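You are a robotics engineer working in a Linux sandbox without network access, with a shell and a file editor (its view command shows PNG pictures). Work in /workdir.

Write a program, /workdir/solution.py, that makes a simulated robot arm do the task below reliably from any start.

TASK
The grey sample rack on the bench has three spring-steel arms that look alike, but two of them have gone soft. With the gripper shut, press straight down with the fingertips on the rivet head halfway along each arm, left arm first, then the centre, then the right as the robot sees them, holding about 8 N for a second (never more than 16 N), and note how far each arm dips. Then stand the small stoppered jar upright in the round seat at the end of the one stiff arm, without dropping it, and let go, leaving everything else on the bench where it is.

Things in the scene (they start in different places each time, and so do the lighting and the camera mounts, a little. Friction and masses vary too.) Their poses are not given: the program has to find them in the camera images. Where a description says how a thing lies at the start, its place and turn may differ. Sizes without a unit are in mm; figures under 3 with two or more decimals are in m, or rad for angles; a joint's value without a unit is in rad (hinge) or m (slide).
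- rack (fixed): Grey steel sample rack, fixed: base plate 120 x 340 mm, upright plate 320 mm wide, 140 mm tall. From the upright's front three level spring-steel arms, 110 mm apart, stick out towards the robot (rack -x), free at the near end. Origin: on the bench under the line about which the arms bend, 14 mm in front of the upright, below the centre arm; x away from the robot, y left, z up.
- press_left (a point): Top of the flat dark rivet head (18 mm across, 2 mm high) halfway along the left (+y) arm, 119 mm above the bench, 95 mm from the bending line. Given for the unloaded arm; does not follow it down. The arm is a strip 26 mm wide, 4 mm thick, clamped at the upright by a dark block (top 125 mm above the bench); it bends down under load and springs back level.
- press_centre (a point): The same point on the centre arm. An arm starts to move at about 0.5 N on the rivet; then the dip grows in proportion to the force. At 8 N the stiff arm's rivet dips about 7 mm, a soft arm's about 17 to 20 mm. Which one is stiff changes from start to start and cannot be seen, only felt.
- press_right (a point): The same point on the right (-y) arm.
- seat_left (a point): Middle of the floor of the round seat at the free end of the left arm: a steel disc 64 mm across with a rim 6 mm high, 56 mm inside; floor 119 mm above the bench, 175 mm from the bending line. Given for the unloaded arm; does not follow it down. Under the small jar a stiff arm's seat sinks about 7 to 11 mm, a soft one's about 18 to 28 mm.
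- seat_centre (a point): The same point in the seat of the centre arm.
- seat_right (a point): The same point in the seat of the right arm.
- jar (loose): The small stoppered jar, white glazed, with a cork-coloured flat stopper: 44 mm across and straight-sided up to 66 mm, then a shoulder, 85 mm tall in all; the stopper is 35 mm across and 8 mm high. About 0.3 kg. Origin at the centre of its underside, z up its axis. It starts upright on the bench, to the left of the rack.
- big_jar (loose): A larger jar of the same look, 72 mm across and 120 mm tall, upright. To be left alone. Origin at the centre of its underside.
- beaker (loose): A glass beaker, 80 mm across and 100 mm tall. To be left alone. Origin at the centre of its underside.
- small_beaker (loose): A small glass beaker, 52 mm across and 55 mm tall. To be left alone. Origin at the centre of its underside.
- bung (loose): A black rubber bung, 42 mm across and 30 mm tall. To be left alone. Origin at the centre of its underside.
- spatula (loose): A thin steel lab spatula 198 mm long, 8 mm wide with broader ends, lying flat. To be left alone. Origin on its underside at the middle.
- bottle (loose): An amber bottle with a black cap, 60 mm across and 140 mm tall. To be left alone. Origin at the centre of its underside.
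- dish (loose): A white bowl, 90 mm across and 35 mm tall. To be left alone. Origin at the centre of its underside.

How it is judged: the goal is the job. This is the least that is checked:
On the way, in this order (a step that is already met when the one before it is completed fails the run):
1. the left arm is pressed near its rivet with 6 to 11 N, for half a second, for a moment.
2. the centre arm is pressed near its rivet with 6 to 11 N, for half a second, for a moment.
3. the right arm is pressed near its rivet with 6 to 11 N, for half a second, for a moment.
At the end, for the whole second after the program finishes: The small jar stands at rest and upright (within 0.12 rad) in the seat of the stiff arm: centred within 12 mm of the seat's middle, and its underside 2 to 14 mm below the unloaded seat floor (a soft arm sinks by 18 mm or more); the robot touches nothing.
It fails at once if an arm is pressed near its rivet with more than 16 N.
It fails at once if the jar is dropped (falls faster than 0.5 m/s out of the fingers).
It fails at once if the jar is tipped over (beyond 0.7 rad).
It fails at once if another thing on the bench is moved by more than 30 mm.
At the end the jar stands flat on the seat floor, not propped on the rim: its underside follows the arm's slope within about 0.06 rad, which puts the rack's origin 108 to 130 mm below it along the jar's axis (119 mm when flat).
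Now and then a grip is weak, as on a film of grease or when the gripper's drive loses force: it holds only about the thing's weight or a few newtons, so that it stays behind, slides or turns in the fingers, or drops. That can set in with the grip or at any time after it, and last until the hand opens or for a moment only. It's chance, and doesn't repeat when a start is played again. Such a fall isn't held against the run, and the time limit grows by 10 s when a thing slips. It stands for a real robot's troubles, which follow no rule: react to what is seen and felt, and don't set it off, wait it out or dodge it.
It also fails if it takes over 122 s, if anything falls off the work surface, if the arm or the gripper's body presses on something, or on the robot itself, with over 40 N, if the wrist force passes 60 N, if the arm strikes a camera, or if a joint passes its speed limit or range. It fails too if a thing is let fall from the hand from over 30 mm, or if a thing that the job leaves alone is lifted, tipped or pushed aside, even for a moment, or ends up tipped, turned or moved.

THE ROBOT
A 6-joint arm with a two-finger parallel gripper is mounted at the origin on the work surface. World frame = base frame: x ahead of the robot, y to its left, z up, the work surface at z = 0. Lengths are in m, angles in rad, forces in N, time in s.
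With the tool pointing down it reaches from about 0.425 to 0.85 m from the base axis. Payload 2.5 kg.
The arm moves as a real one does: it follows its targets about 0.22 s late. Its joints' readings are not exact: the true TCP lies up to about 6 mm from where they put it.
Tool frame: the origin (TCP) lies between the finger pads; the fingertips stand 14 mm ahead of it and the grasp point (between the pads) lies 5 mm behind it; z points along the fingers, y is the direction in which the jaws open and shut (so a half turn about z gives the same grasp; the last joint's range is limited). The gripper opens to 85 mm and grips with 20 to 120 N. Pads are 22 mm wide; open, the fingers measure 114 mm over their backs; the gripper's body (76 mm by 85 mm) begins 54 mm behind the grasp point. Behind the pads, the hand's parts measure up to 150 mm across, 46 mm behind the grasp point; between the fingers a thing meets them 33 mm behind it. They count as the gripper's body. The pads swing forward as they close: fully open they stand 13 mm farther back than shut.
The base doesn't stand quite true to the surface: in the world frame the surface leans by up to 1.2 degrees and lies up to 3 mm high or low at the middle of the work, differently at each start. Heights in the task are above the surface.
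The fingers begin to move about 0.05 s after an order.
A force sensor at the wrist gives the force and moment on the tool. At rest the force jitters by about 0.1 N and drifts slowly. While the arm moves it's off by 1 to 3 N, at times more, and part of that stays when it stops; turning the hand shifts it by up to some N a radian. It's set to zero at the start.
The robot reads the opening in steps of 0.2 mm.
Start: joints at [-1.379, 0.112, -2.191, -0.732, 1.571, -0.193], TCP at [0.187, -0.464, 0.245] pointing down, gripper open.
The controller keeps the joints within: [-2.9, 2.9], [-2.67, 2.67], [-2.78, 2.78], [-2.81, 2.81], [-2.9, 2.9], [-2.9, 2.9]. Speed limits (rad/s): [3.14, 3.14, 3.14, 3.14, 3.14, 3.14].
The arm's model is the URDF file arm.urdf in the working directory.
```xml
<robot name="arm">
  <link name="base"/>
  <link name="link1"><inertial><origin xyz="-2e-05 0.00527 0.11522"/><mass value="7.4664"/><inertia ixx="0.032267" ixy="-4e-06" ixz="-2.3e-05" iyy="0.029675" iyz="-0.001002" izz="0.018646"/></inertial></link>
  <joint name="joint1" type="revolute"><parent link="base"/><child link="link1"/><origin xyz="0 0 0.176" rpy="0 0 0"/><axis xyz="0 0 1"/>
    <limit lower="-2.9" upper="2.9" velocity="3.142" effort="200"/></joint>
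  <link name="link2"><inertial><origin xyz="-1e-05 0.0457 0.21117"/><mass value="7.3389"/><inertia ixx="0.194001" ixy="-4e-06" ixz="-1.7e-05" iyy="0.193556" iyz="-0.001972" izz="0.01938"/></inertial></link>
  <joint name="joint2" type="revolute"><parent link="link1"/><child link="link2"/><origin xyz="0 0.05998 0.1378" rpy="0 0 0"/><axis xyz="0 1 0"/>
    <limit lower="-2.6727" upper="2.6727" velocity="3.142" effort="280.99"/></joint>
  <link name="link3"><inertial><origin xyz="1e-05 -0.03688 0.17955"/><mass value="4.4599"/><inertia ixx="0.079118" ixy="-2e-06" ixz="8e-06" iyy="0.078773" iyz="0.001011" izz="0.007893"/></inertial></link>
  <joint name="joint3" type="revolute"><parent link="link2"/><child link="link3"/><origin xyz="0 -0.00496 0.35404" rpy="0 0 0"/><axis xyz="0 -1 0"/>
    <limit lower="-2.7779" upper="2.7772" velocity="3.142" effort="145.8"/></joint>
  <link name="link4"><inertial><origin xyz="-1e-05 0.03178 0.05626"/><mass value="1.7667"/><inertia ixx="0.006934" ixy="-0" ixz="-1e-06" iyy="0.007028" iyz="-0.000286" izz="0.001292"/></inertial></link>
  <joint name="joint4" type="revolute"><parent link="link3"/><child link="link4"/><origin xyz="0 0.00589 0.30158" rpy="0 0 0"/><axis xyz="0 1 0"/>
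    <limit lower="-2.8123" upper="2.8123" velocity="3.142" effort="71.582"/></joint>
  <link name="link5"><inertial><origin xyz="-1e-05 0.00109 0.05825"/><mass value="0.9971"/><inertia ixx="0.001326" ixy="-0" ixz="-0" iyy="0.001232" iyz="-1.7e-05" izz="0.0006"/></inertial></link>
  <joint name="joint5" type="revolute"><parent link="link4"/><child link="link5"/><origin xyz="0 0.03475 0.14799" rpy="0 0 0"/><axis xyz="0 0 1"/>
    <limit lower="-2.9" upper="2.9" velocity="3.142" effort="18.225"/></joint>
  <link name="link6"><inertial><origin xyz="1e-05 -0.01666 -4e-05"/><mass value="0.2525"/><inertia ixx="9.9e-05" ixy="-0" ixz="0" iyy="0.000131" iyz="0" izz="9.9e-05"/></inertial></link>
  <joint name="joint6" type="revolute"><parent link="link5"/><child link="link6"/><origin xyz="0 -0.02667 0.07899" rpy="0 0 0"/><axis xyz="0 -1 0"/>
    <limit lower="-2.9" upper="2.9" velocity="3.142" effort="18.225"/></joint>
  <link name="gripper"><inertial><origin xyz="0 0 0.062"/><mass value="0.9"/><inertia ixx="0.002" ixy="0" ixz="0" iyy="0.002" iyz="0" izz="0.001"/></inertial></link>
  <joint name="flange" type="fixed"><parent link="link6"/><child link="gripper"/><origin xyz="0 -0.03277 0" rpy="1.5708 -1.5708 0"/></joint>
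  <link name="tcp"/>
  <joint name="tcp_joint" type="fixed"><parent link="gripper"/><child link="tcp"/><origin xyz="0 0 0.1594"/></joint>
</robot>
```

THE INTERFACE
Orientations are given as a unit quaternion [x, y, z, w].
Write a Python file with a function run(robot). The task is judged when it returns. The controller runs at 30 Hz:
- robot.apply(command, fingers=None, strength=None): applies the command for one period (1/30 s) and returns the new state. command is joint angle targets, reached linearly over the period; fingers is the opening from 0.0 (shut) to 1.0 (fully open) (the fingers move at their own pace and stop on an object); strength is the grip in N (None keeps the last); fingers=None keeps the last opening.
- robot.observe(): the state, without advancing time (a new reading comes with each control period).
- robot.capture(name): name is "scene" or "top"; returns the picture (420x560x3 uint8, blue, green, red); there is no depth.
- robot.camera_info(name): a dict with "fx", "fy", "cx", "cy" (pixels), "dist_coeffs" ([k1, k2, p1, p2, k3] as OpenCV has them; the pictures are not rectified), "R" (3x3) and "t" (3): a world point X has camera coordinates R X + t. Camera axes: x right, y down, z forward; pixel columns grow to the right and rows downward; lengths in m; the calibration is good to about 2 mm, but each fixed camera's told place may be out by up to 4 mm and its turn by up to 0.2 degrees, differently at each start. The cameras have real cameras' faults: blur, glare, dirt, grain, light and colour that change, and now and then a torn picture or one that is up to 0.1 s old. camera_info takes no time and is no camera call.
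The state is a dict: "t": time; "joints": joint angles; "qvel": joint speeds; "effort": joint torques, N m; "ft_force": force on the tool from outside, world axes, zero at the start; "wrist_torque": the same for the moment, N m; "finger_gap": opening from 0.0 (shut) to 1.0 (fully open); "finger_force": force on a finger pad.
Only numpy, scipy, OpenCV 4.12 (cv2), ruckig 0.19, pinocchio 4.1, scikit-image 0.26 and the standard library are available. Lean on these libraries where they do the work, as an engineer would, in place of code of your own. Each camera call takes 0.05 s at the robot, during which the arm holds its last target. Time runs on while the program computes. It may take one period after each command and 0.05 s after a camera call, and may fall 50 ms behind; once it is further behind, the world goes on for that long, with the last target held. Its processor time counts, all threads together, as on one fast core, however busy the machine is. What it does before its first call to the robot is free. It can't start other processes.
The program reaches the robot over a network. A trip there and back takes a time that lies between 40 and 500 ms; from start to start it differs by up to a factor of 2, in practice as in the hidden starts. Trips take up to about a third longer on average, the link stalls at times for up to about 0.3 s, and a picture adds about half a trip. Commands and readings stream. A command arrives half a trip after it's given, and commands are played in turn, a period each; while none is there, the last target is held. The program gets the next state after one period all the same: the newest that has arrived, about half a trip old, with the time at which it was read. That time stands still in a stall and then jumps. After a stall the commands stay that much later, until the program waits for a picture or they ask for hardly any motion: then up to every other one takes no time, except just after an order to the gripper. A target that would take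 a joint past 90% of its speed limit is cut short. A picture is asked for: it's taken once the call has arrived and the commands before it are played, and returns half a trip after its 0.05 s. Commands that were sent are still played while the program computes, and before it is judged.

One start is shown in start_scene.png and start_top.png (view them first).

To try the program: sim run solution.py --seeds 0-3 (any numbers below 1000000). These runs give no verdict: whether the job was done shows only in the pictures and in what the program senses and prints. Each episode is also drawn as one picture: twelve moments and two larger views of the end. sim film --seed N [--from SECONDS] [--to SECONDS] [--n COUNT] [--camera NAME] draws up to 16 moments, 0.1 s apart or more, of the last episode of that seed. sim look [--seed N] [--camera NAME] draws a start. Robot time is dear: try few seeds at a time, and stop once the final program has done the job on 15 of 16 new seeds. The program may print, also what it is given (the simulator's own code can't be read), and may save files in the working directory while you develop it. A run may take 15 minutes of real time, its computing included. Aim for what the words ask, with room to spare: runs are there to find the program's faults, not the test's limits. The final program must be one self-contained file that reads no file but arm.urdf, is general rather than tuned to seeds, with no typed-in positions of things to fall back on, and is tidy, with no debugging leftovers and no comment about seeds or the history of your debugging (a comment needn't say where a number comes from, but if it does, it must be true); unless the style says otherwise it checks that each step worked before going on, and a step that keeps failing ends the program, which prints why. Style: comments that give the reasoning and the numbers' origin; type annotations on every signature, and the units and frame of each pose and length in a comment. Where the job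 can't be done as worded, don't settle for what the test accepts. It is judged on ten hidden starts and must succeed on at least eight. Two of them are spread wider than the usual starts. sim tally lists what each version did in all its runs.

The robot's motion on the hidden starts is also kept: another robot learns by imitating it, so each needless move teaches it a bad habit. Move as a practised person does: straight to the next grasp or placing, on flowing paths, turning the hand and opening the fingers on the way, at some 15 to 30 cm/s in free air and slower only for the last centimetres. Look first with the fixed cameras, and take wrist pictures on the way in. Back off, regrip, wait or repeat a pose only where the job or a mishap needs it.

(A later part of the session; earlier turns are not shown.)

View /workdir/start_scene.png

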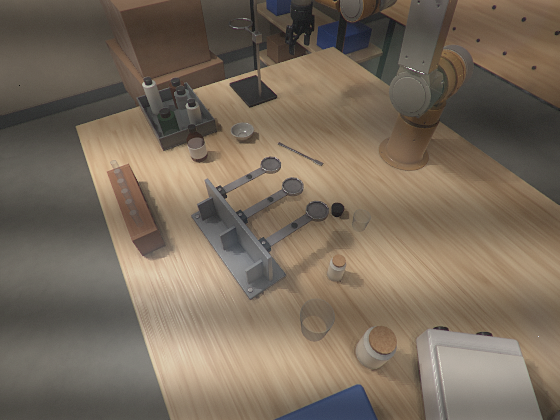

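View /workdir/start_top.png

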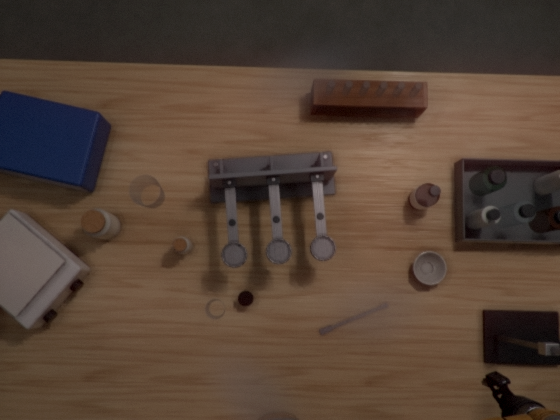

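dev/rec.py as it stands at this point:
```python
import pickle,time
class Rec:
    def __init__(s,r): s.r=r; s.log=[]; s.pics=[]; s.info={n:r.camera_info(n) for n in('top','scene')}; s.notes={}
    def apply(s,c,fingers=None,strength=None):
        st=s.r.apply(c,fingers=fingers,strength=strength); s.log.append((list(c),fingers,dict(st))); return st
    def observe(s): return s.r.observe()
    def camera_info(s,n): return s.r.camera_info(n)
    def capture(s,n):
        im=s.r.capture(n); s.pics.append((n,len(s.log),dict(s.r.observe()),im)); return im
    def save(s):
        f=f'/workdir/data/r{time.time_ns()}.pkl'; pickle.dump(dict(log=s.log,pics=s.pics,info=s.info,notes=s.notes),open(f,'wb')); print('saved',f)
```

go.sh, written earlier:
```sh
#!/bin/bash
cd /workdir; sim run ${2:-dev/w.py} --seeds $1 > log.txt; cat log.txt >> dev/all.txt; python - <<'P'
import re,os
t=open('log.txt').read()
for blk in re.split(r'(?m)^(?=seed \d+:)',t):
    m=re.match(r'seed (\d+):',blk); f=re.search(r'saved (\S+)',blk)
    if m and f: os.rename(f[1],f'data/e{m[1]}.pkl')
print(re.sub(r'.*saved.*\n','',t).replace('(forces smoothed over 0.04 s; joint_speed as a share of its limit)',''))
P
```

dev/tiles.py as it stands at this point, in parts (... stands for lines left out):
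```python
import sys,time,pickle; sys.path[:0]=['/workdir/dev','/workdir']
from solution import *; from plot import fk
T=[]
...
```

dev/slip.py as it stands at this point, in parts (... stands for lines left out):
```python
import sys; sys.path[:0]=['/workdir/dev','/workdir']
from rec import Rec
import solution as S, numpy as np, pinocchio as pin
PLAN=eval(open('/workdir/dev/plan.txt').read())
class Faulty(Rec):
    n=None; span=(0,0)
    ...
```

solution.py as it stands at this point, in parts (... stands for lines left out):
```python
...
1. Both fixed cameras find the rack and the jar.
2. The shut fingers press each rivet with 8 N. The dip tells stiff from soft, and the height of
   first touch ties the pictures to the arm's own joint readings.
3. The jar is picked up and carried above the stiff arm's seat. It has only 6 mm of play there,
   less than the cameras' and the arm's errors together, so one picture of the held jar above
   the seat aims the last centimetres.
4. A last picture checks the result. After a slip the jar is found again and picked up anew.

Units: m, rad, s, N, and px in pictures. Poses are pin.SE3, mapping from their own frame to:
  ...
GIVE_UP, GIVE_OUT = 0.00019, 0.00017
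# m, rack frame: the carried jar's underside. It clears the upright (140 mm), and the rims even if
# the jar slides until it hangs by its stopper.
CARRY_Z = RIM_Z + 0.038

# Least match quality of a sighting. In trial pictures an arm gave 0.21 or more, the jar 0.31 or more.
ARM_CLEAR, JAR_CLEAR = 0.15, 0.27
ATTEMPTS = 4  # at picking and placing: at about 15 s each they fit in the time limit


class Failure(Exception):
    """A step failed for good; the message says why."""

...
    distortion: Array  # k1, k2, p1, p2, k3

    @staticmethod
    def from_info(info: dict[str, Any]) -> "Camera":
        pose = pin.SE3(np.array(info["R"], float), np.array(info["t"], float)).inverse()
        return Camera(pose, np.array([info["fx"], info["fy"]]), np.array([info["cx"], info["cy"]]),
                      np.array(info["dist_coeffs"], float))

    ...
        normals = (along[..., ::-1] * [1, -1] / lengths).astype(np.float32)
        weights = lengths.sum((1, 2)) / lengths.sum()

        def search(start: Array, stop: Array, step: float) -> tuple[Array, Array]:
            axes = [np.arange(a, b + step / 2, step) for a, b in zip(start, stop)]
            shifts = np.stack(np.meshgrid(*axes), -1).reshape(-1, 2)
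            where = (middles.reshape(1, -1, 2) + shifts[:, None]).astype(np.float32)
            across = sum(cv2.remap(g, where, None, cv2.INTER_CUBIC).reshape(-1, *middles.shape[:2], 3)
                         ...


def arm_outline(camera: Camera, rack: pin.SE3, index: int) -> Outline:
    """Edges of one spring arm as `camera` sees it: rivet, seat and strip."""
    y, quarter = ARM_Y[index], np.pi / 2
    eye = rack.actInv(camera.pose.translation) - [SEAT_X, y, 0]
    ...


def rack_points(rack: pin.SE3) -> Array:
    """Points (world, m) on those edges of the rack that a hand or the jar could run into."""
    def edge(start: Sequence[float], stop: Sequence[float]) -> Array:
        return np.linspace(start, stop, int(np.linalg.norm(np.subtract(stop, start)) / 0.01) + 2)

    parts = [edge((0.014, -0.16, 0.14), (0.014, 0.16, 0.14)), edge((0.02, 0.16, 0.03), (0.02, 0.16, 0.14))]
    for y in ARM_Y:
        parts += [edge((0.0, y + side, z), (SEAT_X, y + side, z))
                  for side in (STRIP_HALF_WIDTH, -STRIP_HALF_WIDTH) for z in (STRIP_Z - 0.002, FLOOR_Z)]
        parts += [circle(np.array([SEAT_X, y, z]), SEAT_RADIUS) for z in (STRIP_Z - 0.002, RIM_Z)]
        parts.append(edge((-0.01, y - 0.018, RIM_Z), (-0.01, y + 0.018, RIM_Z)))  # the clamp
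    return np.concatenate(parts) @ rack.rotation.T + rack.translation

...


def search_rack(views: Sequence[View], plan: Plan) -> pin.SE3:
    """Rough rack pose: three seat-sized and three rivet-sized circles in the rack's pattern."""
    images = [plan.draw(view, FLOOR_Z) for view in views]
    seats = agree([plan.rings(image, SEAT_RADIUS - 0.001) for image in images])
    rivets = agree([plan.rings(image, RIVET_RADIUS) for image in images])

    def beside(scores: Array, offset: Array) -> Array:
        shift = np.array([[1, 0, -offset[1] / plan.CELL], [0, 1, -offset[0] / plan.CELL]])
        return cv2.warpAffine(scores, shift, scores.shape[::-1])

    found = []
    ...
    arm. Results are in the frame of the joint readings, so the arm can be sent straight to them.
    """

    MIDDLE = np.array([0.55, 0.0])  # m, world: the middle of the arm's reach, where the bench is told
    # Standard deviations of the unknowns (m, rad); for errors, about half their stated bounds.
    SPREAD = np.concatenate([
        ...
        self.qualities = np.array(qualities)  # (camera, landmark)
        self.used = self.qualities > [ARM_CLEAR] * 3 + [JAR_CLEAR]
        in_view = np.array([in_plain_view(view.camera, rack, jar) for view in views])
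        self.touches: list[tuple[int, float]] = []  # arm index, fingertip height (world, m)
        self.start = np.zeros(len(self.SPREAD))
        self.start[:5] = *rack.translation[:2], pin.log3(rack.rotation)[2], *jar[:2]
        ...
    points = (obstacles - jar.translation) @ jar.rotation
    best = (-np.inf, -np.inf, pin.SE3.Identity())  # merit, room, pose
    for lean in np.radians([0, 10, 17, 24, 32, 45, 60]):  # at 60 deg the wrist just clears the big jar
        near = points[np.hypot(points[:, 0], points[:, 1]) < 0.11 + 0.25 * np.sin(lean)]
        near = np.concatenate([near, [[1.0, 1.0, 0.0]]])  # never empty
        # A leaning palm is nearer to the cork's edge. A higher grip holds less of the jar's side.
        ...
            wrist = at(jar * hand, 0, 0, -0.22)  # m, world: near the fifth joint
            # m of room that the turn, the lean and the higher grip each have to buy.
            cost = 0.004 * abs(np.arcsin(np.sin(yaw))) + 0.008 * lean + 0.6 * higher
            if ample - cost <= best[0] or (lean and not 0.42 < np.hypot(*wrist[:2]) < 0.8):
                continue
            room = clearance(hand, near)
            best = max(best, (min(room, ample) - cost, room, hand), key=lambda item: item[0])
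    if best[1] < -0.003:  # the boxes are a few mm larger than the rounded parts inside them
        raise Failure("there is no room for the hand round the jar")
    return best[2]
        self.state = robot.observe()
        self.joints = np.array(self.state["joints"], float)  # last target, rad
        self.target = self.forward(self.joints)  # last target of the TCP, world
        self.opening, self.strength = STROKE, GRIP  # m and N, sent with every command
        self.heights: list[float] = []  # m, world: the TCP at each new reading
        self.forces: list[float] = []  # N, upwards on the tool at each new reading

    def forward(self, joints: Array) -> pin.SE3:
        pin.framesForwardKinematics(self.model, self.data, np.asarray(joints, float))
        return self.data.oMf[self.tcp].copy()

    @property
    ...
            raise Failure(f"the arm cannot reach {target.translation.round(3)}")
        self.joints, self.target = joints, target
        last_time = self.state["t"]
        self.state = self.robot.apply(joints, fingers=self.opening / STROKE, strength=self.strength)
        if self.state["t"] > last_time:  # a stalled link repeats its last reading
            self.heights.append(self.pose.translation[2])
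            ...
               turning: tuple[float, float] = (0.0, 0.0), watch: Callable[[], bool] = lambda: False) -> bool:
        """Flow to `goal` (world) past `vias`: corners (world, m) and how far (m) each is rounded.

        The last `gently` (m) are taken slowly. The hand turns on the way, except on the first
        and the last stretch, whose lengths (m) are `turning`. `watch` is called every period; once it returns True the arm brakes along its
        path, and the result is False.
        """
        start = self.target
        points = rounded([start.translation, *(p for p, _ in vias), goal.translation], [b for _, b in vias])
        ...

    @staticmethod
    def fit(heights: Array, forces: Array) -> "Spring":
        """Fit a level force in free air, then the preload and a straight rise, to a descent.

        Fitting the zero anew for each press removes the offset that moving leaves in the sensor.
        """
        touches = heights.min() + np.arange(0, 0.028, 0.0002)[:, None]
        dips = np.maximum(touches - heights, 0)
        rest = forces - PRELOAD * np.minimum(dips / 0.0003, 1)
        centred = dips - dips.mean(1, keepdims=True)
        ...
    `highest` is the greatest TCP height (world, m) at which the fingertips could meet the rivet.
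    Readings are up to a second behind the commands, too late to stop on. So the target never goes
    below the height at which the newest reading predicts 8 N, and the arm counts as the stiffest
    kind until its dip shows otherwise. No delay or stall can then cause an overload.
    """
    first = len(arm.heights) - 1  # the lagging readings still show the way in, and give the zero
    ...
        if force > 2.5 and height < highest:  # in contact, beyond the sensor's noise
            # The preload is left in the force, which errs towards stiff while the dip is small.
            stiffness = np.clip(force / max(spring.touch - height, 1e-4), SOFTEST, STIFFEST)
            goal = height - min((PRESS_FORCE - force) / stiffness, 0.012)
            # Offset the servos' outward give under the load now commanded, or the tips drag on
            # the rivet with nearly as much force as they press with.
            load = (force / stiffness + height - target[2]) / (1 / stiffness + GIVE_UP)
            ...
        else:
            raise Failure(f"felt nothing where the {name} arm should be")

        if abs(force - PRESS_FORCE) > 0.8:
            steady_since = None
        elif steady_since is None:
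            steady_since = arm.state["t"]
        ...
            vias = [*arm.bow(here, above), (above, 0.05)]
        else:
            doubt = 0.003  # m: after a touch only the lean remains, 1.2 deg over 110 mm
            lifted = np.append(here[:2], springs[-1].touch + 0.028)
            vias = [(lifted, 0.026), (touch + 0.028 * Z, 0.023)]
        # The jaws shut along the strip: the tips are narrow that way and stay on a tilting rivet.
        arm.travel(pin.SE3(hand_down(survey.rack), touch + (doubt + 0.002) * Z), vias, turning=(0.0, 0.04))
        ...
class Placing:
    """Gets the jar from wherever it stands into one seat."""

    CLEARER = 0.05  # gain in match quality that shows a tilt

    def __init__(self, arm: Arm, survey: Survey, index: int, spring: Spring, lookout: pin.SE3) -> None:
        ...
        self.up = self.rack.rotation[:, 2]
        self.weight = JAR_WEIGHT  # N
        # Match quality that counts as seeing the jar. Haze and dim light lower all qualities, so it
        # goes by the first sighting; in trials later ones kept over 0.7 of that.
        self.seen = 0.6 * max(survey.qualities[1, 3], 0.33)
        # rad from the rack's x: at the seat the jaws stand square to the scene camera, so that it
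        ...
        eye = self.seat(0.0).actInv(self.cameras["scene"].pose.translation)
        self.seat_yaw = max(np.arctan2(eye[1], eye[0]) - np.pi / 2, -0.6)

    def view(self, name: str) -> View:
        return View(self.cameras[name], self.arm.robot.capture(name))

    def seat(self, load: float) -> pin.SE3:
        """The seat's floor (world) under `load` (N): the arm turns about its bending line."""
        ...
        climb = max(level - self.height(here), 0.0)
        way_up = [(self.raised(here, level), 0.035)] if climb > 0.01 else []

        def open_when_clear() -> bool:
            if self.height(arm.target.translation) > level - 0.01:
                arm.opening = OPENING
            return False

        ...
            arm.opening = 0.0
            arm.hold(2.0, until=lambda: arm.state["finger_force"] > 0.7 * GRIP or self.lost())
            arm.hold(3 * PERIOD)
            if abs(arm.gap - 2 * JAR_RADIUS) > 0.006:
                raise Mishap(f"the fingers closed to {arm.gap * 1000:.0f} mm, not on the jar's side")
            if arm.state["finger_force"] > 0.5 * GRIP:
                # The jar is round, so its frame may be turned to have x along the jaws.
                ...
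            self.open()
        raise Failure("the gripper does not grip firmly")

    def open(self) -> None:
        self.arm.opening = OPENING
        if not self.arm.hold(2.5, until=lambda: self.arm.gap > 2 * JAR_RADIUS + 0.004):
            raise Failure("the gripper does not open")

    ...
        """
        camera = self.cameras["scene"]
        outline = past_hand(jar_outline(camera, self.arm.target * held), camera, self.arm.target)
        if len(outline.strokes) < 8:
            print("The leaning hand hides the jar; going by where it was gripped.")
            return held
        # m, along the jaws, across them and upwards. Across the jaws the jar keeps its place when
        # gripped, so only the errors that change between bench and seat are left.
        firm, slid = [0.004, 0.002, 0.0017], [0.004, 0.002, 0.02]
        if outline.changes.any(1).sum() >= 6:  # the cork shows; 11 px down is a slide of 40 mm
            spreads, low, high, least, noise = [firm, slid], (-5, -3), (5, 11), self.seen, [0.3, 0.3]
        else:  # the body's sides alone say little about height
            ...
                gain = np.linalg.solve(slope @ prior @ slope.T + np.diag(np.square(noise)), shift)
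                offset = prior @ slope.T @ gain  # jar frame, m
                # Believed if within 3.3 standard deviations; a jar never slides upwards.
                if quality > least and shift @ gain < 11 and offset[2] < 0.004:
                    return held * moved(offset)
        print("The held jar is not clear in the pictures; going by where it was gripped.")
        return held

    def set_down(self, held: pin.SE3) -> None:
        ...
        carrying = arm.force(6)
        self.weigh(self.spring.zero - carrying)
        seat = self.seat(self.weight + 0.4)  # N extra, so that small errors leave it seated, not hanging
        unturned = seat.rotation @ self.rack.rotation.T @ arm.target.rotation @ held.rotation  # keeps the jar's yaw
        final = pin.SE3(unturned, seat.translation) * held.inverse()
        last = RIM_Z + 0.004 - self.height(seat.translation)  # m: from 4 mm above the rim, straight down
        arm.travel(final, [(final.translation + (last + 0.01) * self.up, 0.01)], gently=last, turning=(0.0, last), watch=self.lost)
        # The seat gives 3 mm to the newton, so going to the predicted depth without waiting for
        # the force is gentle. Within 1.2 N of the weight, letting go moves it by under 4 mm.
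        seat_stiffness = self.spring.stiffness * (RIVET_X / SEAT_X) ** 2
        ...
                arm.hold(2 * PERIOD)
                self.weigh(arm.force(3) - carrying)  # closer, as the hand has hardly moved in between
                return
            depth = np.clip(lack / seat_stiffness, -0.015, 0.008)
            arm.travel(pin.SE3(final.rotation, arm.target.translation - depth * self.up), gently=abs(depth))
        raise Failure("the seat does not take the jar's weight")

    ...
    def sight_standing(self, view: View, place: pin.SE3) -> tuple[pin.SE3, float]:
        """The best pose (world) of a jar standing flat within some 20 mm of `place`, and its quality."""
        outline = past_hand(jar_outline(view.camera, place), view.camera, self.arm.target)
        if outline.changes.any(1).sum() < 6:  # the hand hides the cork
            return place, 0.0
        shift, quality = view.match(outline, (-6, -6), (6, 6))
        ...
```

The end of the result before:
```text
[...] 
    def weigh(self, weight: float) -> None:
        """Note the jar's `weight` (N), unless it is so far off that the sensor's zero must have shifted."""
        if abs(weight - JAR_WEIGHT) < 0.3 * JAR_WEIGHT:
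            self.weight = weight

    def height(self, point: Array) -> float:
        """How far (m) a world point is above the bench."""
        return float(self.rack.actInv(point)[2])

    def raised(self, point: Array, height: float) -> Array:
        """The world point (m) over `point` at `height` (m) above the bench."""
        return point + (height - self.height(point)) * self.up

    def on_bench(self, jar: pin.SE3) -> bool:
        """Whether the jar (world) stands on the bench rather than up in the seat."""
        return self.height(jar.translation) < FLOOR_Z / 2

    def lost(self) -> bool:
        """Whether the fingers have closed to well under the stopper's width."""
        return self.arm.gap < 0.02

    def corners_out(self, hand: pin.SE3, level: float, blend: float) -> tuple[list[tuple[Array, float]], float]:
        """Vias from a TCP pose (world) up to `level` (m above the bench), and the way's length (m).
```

```bash
cd /workdir; python - <<'E'
s=open('solution.py').read()
def rep(a,b):
    global s
    assert s.count(a)==1,a
    s=s.replace(a,b)
rep('''        The last `gently` (m) are taken slowly. The hand turns on the way, except on the first
        and the last stretch, whose lengths (m) are `turning`. `watch` is called every period; once it returns True the arm brakes along its
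        path, and the result is False.
''','''        The last `gently` (m) are taken slowly. The hand turns on the way, except on the first
        and the last stretch, whose lengths (m) are `turning`. `watch` is called every period;
        once it returns True the arm brakes along its path, and the result is False.
''')
rep('''        arm.travel(final, [(final.translation + (last + 0.01) * self.up, 0.01)], gently=last, turning=(0.0, last), watch=self.lost)
''','''        in_line = final.translation + (last + 0.01) * self.up
        arm.travel(final, [(in_line, 0.01)], gently=last, turning=(0.0, last), watch=self.lost)
''')
rep('''        unturned = seat.rotation @ self.rack.rotation.T @ arm.target.rotation @ held.rotation  # keeps the jar's yaw
        final = pin.SE3(unturned, seat.translation) * held.inverse()
''','''        tilt = seat.rotation @ self.rack.rotation.T
        final = pin.SE3(tilt @ arm.target.rotation @ held.rotation, seat.translation) * held.inverse()  # TCP, world
''')
rep('''        self.opening, self.strength = STROKE, GRIP  # m and N, sent with every command
''','''        self.opening = STROKE  # m, sent with every command
''')
rep("strength=self.strength","strength=GRIP")
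rep("# m, world: the middle of the arm's reach, where the bench is told","# m, world: taken as the middle of the work, about which the bench leans")
rep('''CARRY_Z = RIM_Z + 0.038

# Least match quality of a sighting. In trial pictures an arm gave 0.21 or more, the jar 0.31 or more.
ARM_CLEAR, JAR_CLEAR = 0.15, 0.27
ATTEMPTS = 4  # at picking and placing: at about 15 s each they fit in the time limit
''','''CARRY_Z = RIM_Z + 0.038
ATTEMPTS = 4  # at picking and placing: at 20 s each at most they fit in the time limit

# Least match quality of a first sighting. In trial pictures an arm gave 0.21 or more, and the jar,
# in plain view, 0.31 or more.
ARM_CLEAR, JAR_CLEAR = 0.15, 0.27
CORK_STROKES = 6  # of the 15 on the cork in a slanting view: enough to know the jar by
''')
rep("outline.changes.any(1).sum() >= 6:","outline.changes.any(1).sum() >= CORK_STROKES:")
rep("outline.changes.any(1).sum() < 6:","outline.changes.any(1).sum() < CORK_STROKES:")
rep("in trials later ones kept over 0.7 of that.","in trials later ones in plain view kept about 0.7 of that or more.")
rep("CLEARER = 0.05  # gain in match quality that shows a tilt","CLEARER = 0.05  # gain in match quality that shows a tilt: half of what propped jars gave in trials")
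rep('''        print("The held jar is not clear in the pictures; going by where it was gripped.")
''','''        if self.arm.state["finger_force"] < 0.5:  # N: fingers without drive would not close on the gap
            raise Mishap("the jar is neither seen nor felt in the fingers")
        print("The held jar is not clear in the pictures; going by where it was gripped.")
''')
rep('''                if quality > least and shift @ gain < 11 and offset[2] < 0.004:
''','''                if quality > least and shift @ gain < 11 and offset[2] < 0.004:
                    print(f"Above the seat the jar is seen {(offset * 1000).round(1)} mm from where it was expected.")
''')
rep('''        if outline.changes.any(1).sum() >= CORK_STROKES:  # the cork shows; 11 px down is a slide of 40 mm
''','''        # The search window and the noise across and down the picture are in px.
        if outline.changes.any(1).sum() >= CORK_STROKES:  # 11 px down is a slide of 40 mm
''')
rep('''        if len(outline.strokes) < 8:
''','''        if len(outline.strokes) < 8:  # less than the two sides' worth
''')
rep('''    def forward(self, joints: Array) -> pin.SE3:
''','''    def forward(self, joints: Array) -> pin.SE3:
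        """The TCP (world) at `joints` (rad)."""
''')
rep('''    def open(self) -> None:
''','''    def open(self) -> None:
        """Open the fingers, and wait until they are 2 mm off the jar on each side."""
''')
rep('''    def view(self, name: str) -> View:
''','''    def view(self, name: str) -> View:
        """A new picture, with the camera as the survey has corrected it."""
''')
rep('''    def from_info(info: dict[str, Any]) -> "Camera":
''','''    def from_info(info: dict[str, Any]) -> "Camera":
        """The camera as robot.camera_info tells it."""
''')
rep('''    """Edges of one spring arm as `camera` sees it: rivet, seat and strip."""''','''    """Edges of one spring arm of the rack (world pose) as `camera` sees it: rivet, seat and strip."""''')
rep('''could run into."""
    def edge(start: Sequence[float], stop: Sequence[float]) -> Array:
''','''could run into."""
    def edge(start: Sequence[float], stop: Sequence[float]) -> Array:
        """Points at most 10 mm apart from `start` to `stop` (m, rack frame)."""
''')
rep('''    parts = [edge((0.014, -0.16, 0.14)''','''    # The upright's top and left end; then each arm's strip, seat and clamp (its width read from pictures).
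    parts = [edge((0.014, -0.16, 0.14)''')
rep("RIM_Z)))  # the clamp","RIM_Z)))")
rep('''"""Rough rack pose: three''','''"""Rough rack pose (world): three''')
rep('''offset: Array) -> Array:
        shift = np.array''','''offset: Array) -> Array:
        """For each cell, the score found `offset` (m, world) away from it."""
        shift = np.array''')
rep('''step: float) -> tuple[Array, Array]:
            axes''','''step: float) -> tuple[Array, Array]:
            """The best shift on a grid from `start` to `stop` (px), and all the scores."""
            axes''')
rep('''        def open_when_clear() -> bool:
''','''        def open_when_clear() -> bool:
            """Open the fingers once they are above the rack; never asks to stop."""
''')
rep('''            if ample - cost <= best[0] or (lean and not 0.42 < np.hypot(*wrist[:2]) < 0.8):
                continue
''','''            out_of_reach = lean and not 0.42 < np.hypot(*wrist[:2]) < 0.8  # m from the base axis
            if out_of_reach or ample - cost <= best[0]:
                continue
''')
rep('''        near = points[np.hypot''','''        # m: an upright hand reaches 75 mm sideways, a leaning one its length as well.
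        near = points[np.hypot''')
rep("  # the boxes are a few mm larger than the rounded parts inside them","  # m: the boxes are generous, and a spring arm yields to a graze")
rep('''            lifted = np.append(here[:2], springs[-1].touch + 0.028)
''','''            lifted = np.append(here[:2], springs[-1].touch + 0.028)  # straight up off the rivet, then an arc
''')
rep('''        touches = heights.min() + np.arange(0, 0.028, 0.0002)[:, None]
''','''        touches = heights.min() + np.arange(0, 0.028, 0.0002)[:, None]  # m: all dips, with some to spare
''')
rep('''to a descent.

        Fitting the zero anew''','''to a descent.

        `heights` are the TCP's (world, m) and `forces` the upward forces (N) read with them.
        Fitting the zero anew''')
rep('''            goal = height - min((PRESS_FORCE - force) / stiffness, 0.012)
''','''            goal = height - min((PRESS_FORCE - force) / stiffness, 0.012)  # m: a cap against a poor fit
''')
rep("No delay or stall can then cause an overload.","A delay or a stall then only makes the press slower.")
rep('''        if abs(force - PRESS_FORCE) > 0.8:
''','''        if abs(force - PRESS_FORCE) > 0.8:  # N, a tenth
''')
rep('''            if abs(arm.gap - 2 * JAR_RADIUS) > 0.006:
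''','''            if abs(arm.gap - 2 * JAR_RADIUS) > 0.006:  # m: the pads yield 2 mm; the stopper is 9 mm narrower
''')
rep('''            depth = np.clip(lack / seat_stiffness, -0.015, 0.008)
''','''            depth = np.clip(lack / seat_stiffness, -0.015, 0.008)  # m, further down
''')
rep('''        self.touches: list''','''        # The fit sets rack (world pose), jar (world place, m) and cameras.
        self.touches: list''')
rep('''3. The jar is picked up and carried above the stiff arm's seat. It has only 6 mm of play there,
   less than the cameras' and the arm's errors together, so one picture of the held jar above
   the seat aims the last centimetres.
''','''3. The jar is picked up, the hand turning or leaning if things crowd it, and carried above the
   stiff arm's seat. It has only 6 mm of play there, less than the cameras' and the arm's errors
   together, so one picture of the held jar above the seat aims the last centimetres.
''')
open('solution.py','w').write(s)
E
awk 'length>120{print FILENAME": "FNR}' solution.py
cat > dev/w.py <<'E'
import sys; sys.path[:0]=['/workdir/dev','/workdir']
from rec import Rec
import solution as S, numpy as np, pinocchio as pin
PLAN=eval(open('/workdir/dev/plan.txt').read())
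class Faulty(Rec):
    n=None; span=(0,0)
    def apply(s,c,fingers=None,strength=None):
        if s.n is not None:
            s.n+=1
            if s.span[0]<=s.n<s.span[1]: fingers=s.span[2]
        return super().apply(c,fingers,strength)
def run(robot):
    r=Faulty(robot); P=S.Placing; keep={k:getattr(P,k) for k in('__init__','carry','find','set_down','run')}; plan=list(PLAN); st={}
    def init(s,arm,sv,i,sp,lo): r.notes.update(survey=(sv.rack,sv.jar,[c.pose for c in sv.cameras]),stiff=i); keep['__init__'](s,arm,sv,i,sp,lo)
    def carry(s,h):
        st.clear(); st.update(plan.pop(0) if plan else {}); r.n=0; r.span=st.get('open',(0,0)); print('INJECT',st); keep['carry'](s,h)
    def find(s,last): return keep['find'](s,last*S.moved(np.array([.1,0,0])) if st.get('blind') else last)
    def down(s,h): keep['set_down'](s,h*S.moved(np.r_[st.get('off',(0,0)),0.]))
    def go(s,j):
        keep['run'](s,j)
        for k in range(3): print('rest',(s.seat(s.weight).actInv(s.sight_standing(s.view('scene'),s.seat(s.weight))[0]).translation*1e3).round(1))
    P.__init__,P.carry,P.find,P.set_down,P.run=init,carry,find,down,go
    try: S.run(r)
    finally:
        for k,v in keep.items(): setattr(P,k,v)
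        r.save()
E
echo "[dict(open=(0,18,.56),blind=1),dict(off=(.011,0)),dict(open=(12,13,.6))]" > dev/plan.txt; dev/go.sh 13; python dev/tiles.py 13
```

View /workdir/pics/a.png

```text
seed 13: ran (51.01 s, 0.47 s of it while the program computed)
  peaks : {'wrist_N': 9.55, 'joint_speed': 0.35}
  printed:
    The left arm dips 6.7 mm under 8 N.
    The centre arm dips 15.5 mm under 8 N.
    The right arm dips 16.7 mm under 8 N.
    The left arm is the stiff one.
    INJECT {'open': (0, 18, 0.56), 'blind': 1}
    Mishap: the jar left the fingers on the way.
    The jar is not in sight; moving the arm aside to look for it.
    The jar is not flat in its seat.
    INJECT {'off': (0.011, 0)}
    Above the seat the jar is seen [ 2.3  2.6 -1.6] mm from where it was expected.
    The jar is not flat in its seat.
    INJECT {'open': (12, 13, 0.6)}
    Above the seat the jar is seen [  2.    0.1 -11.5] mm from where it was expected.
    The jar stands in its seat, about 4 mm from the middle.
    rest [-0.6  3.6 -0. ]
    rest [-0.6  3.6 -0. ]
    rest [-0.5  3.8  0. ]
seed 13 drawn, picture: /workdir/pics/film_85_13.png
1 run
```

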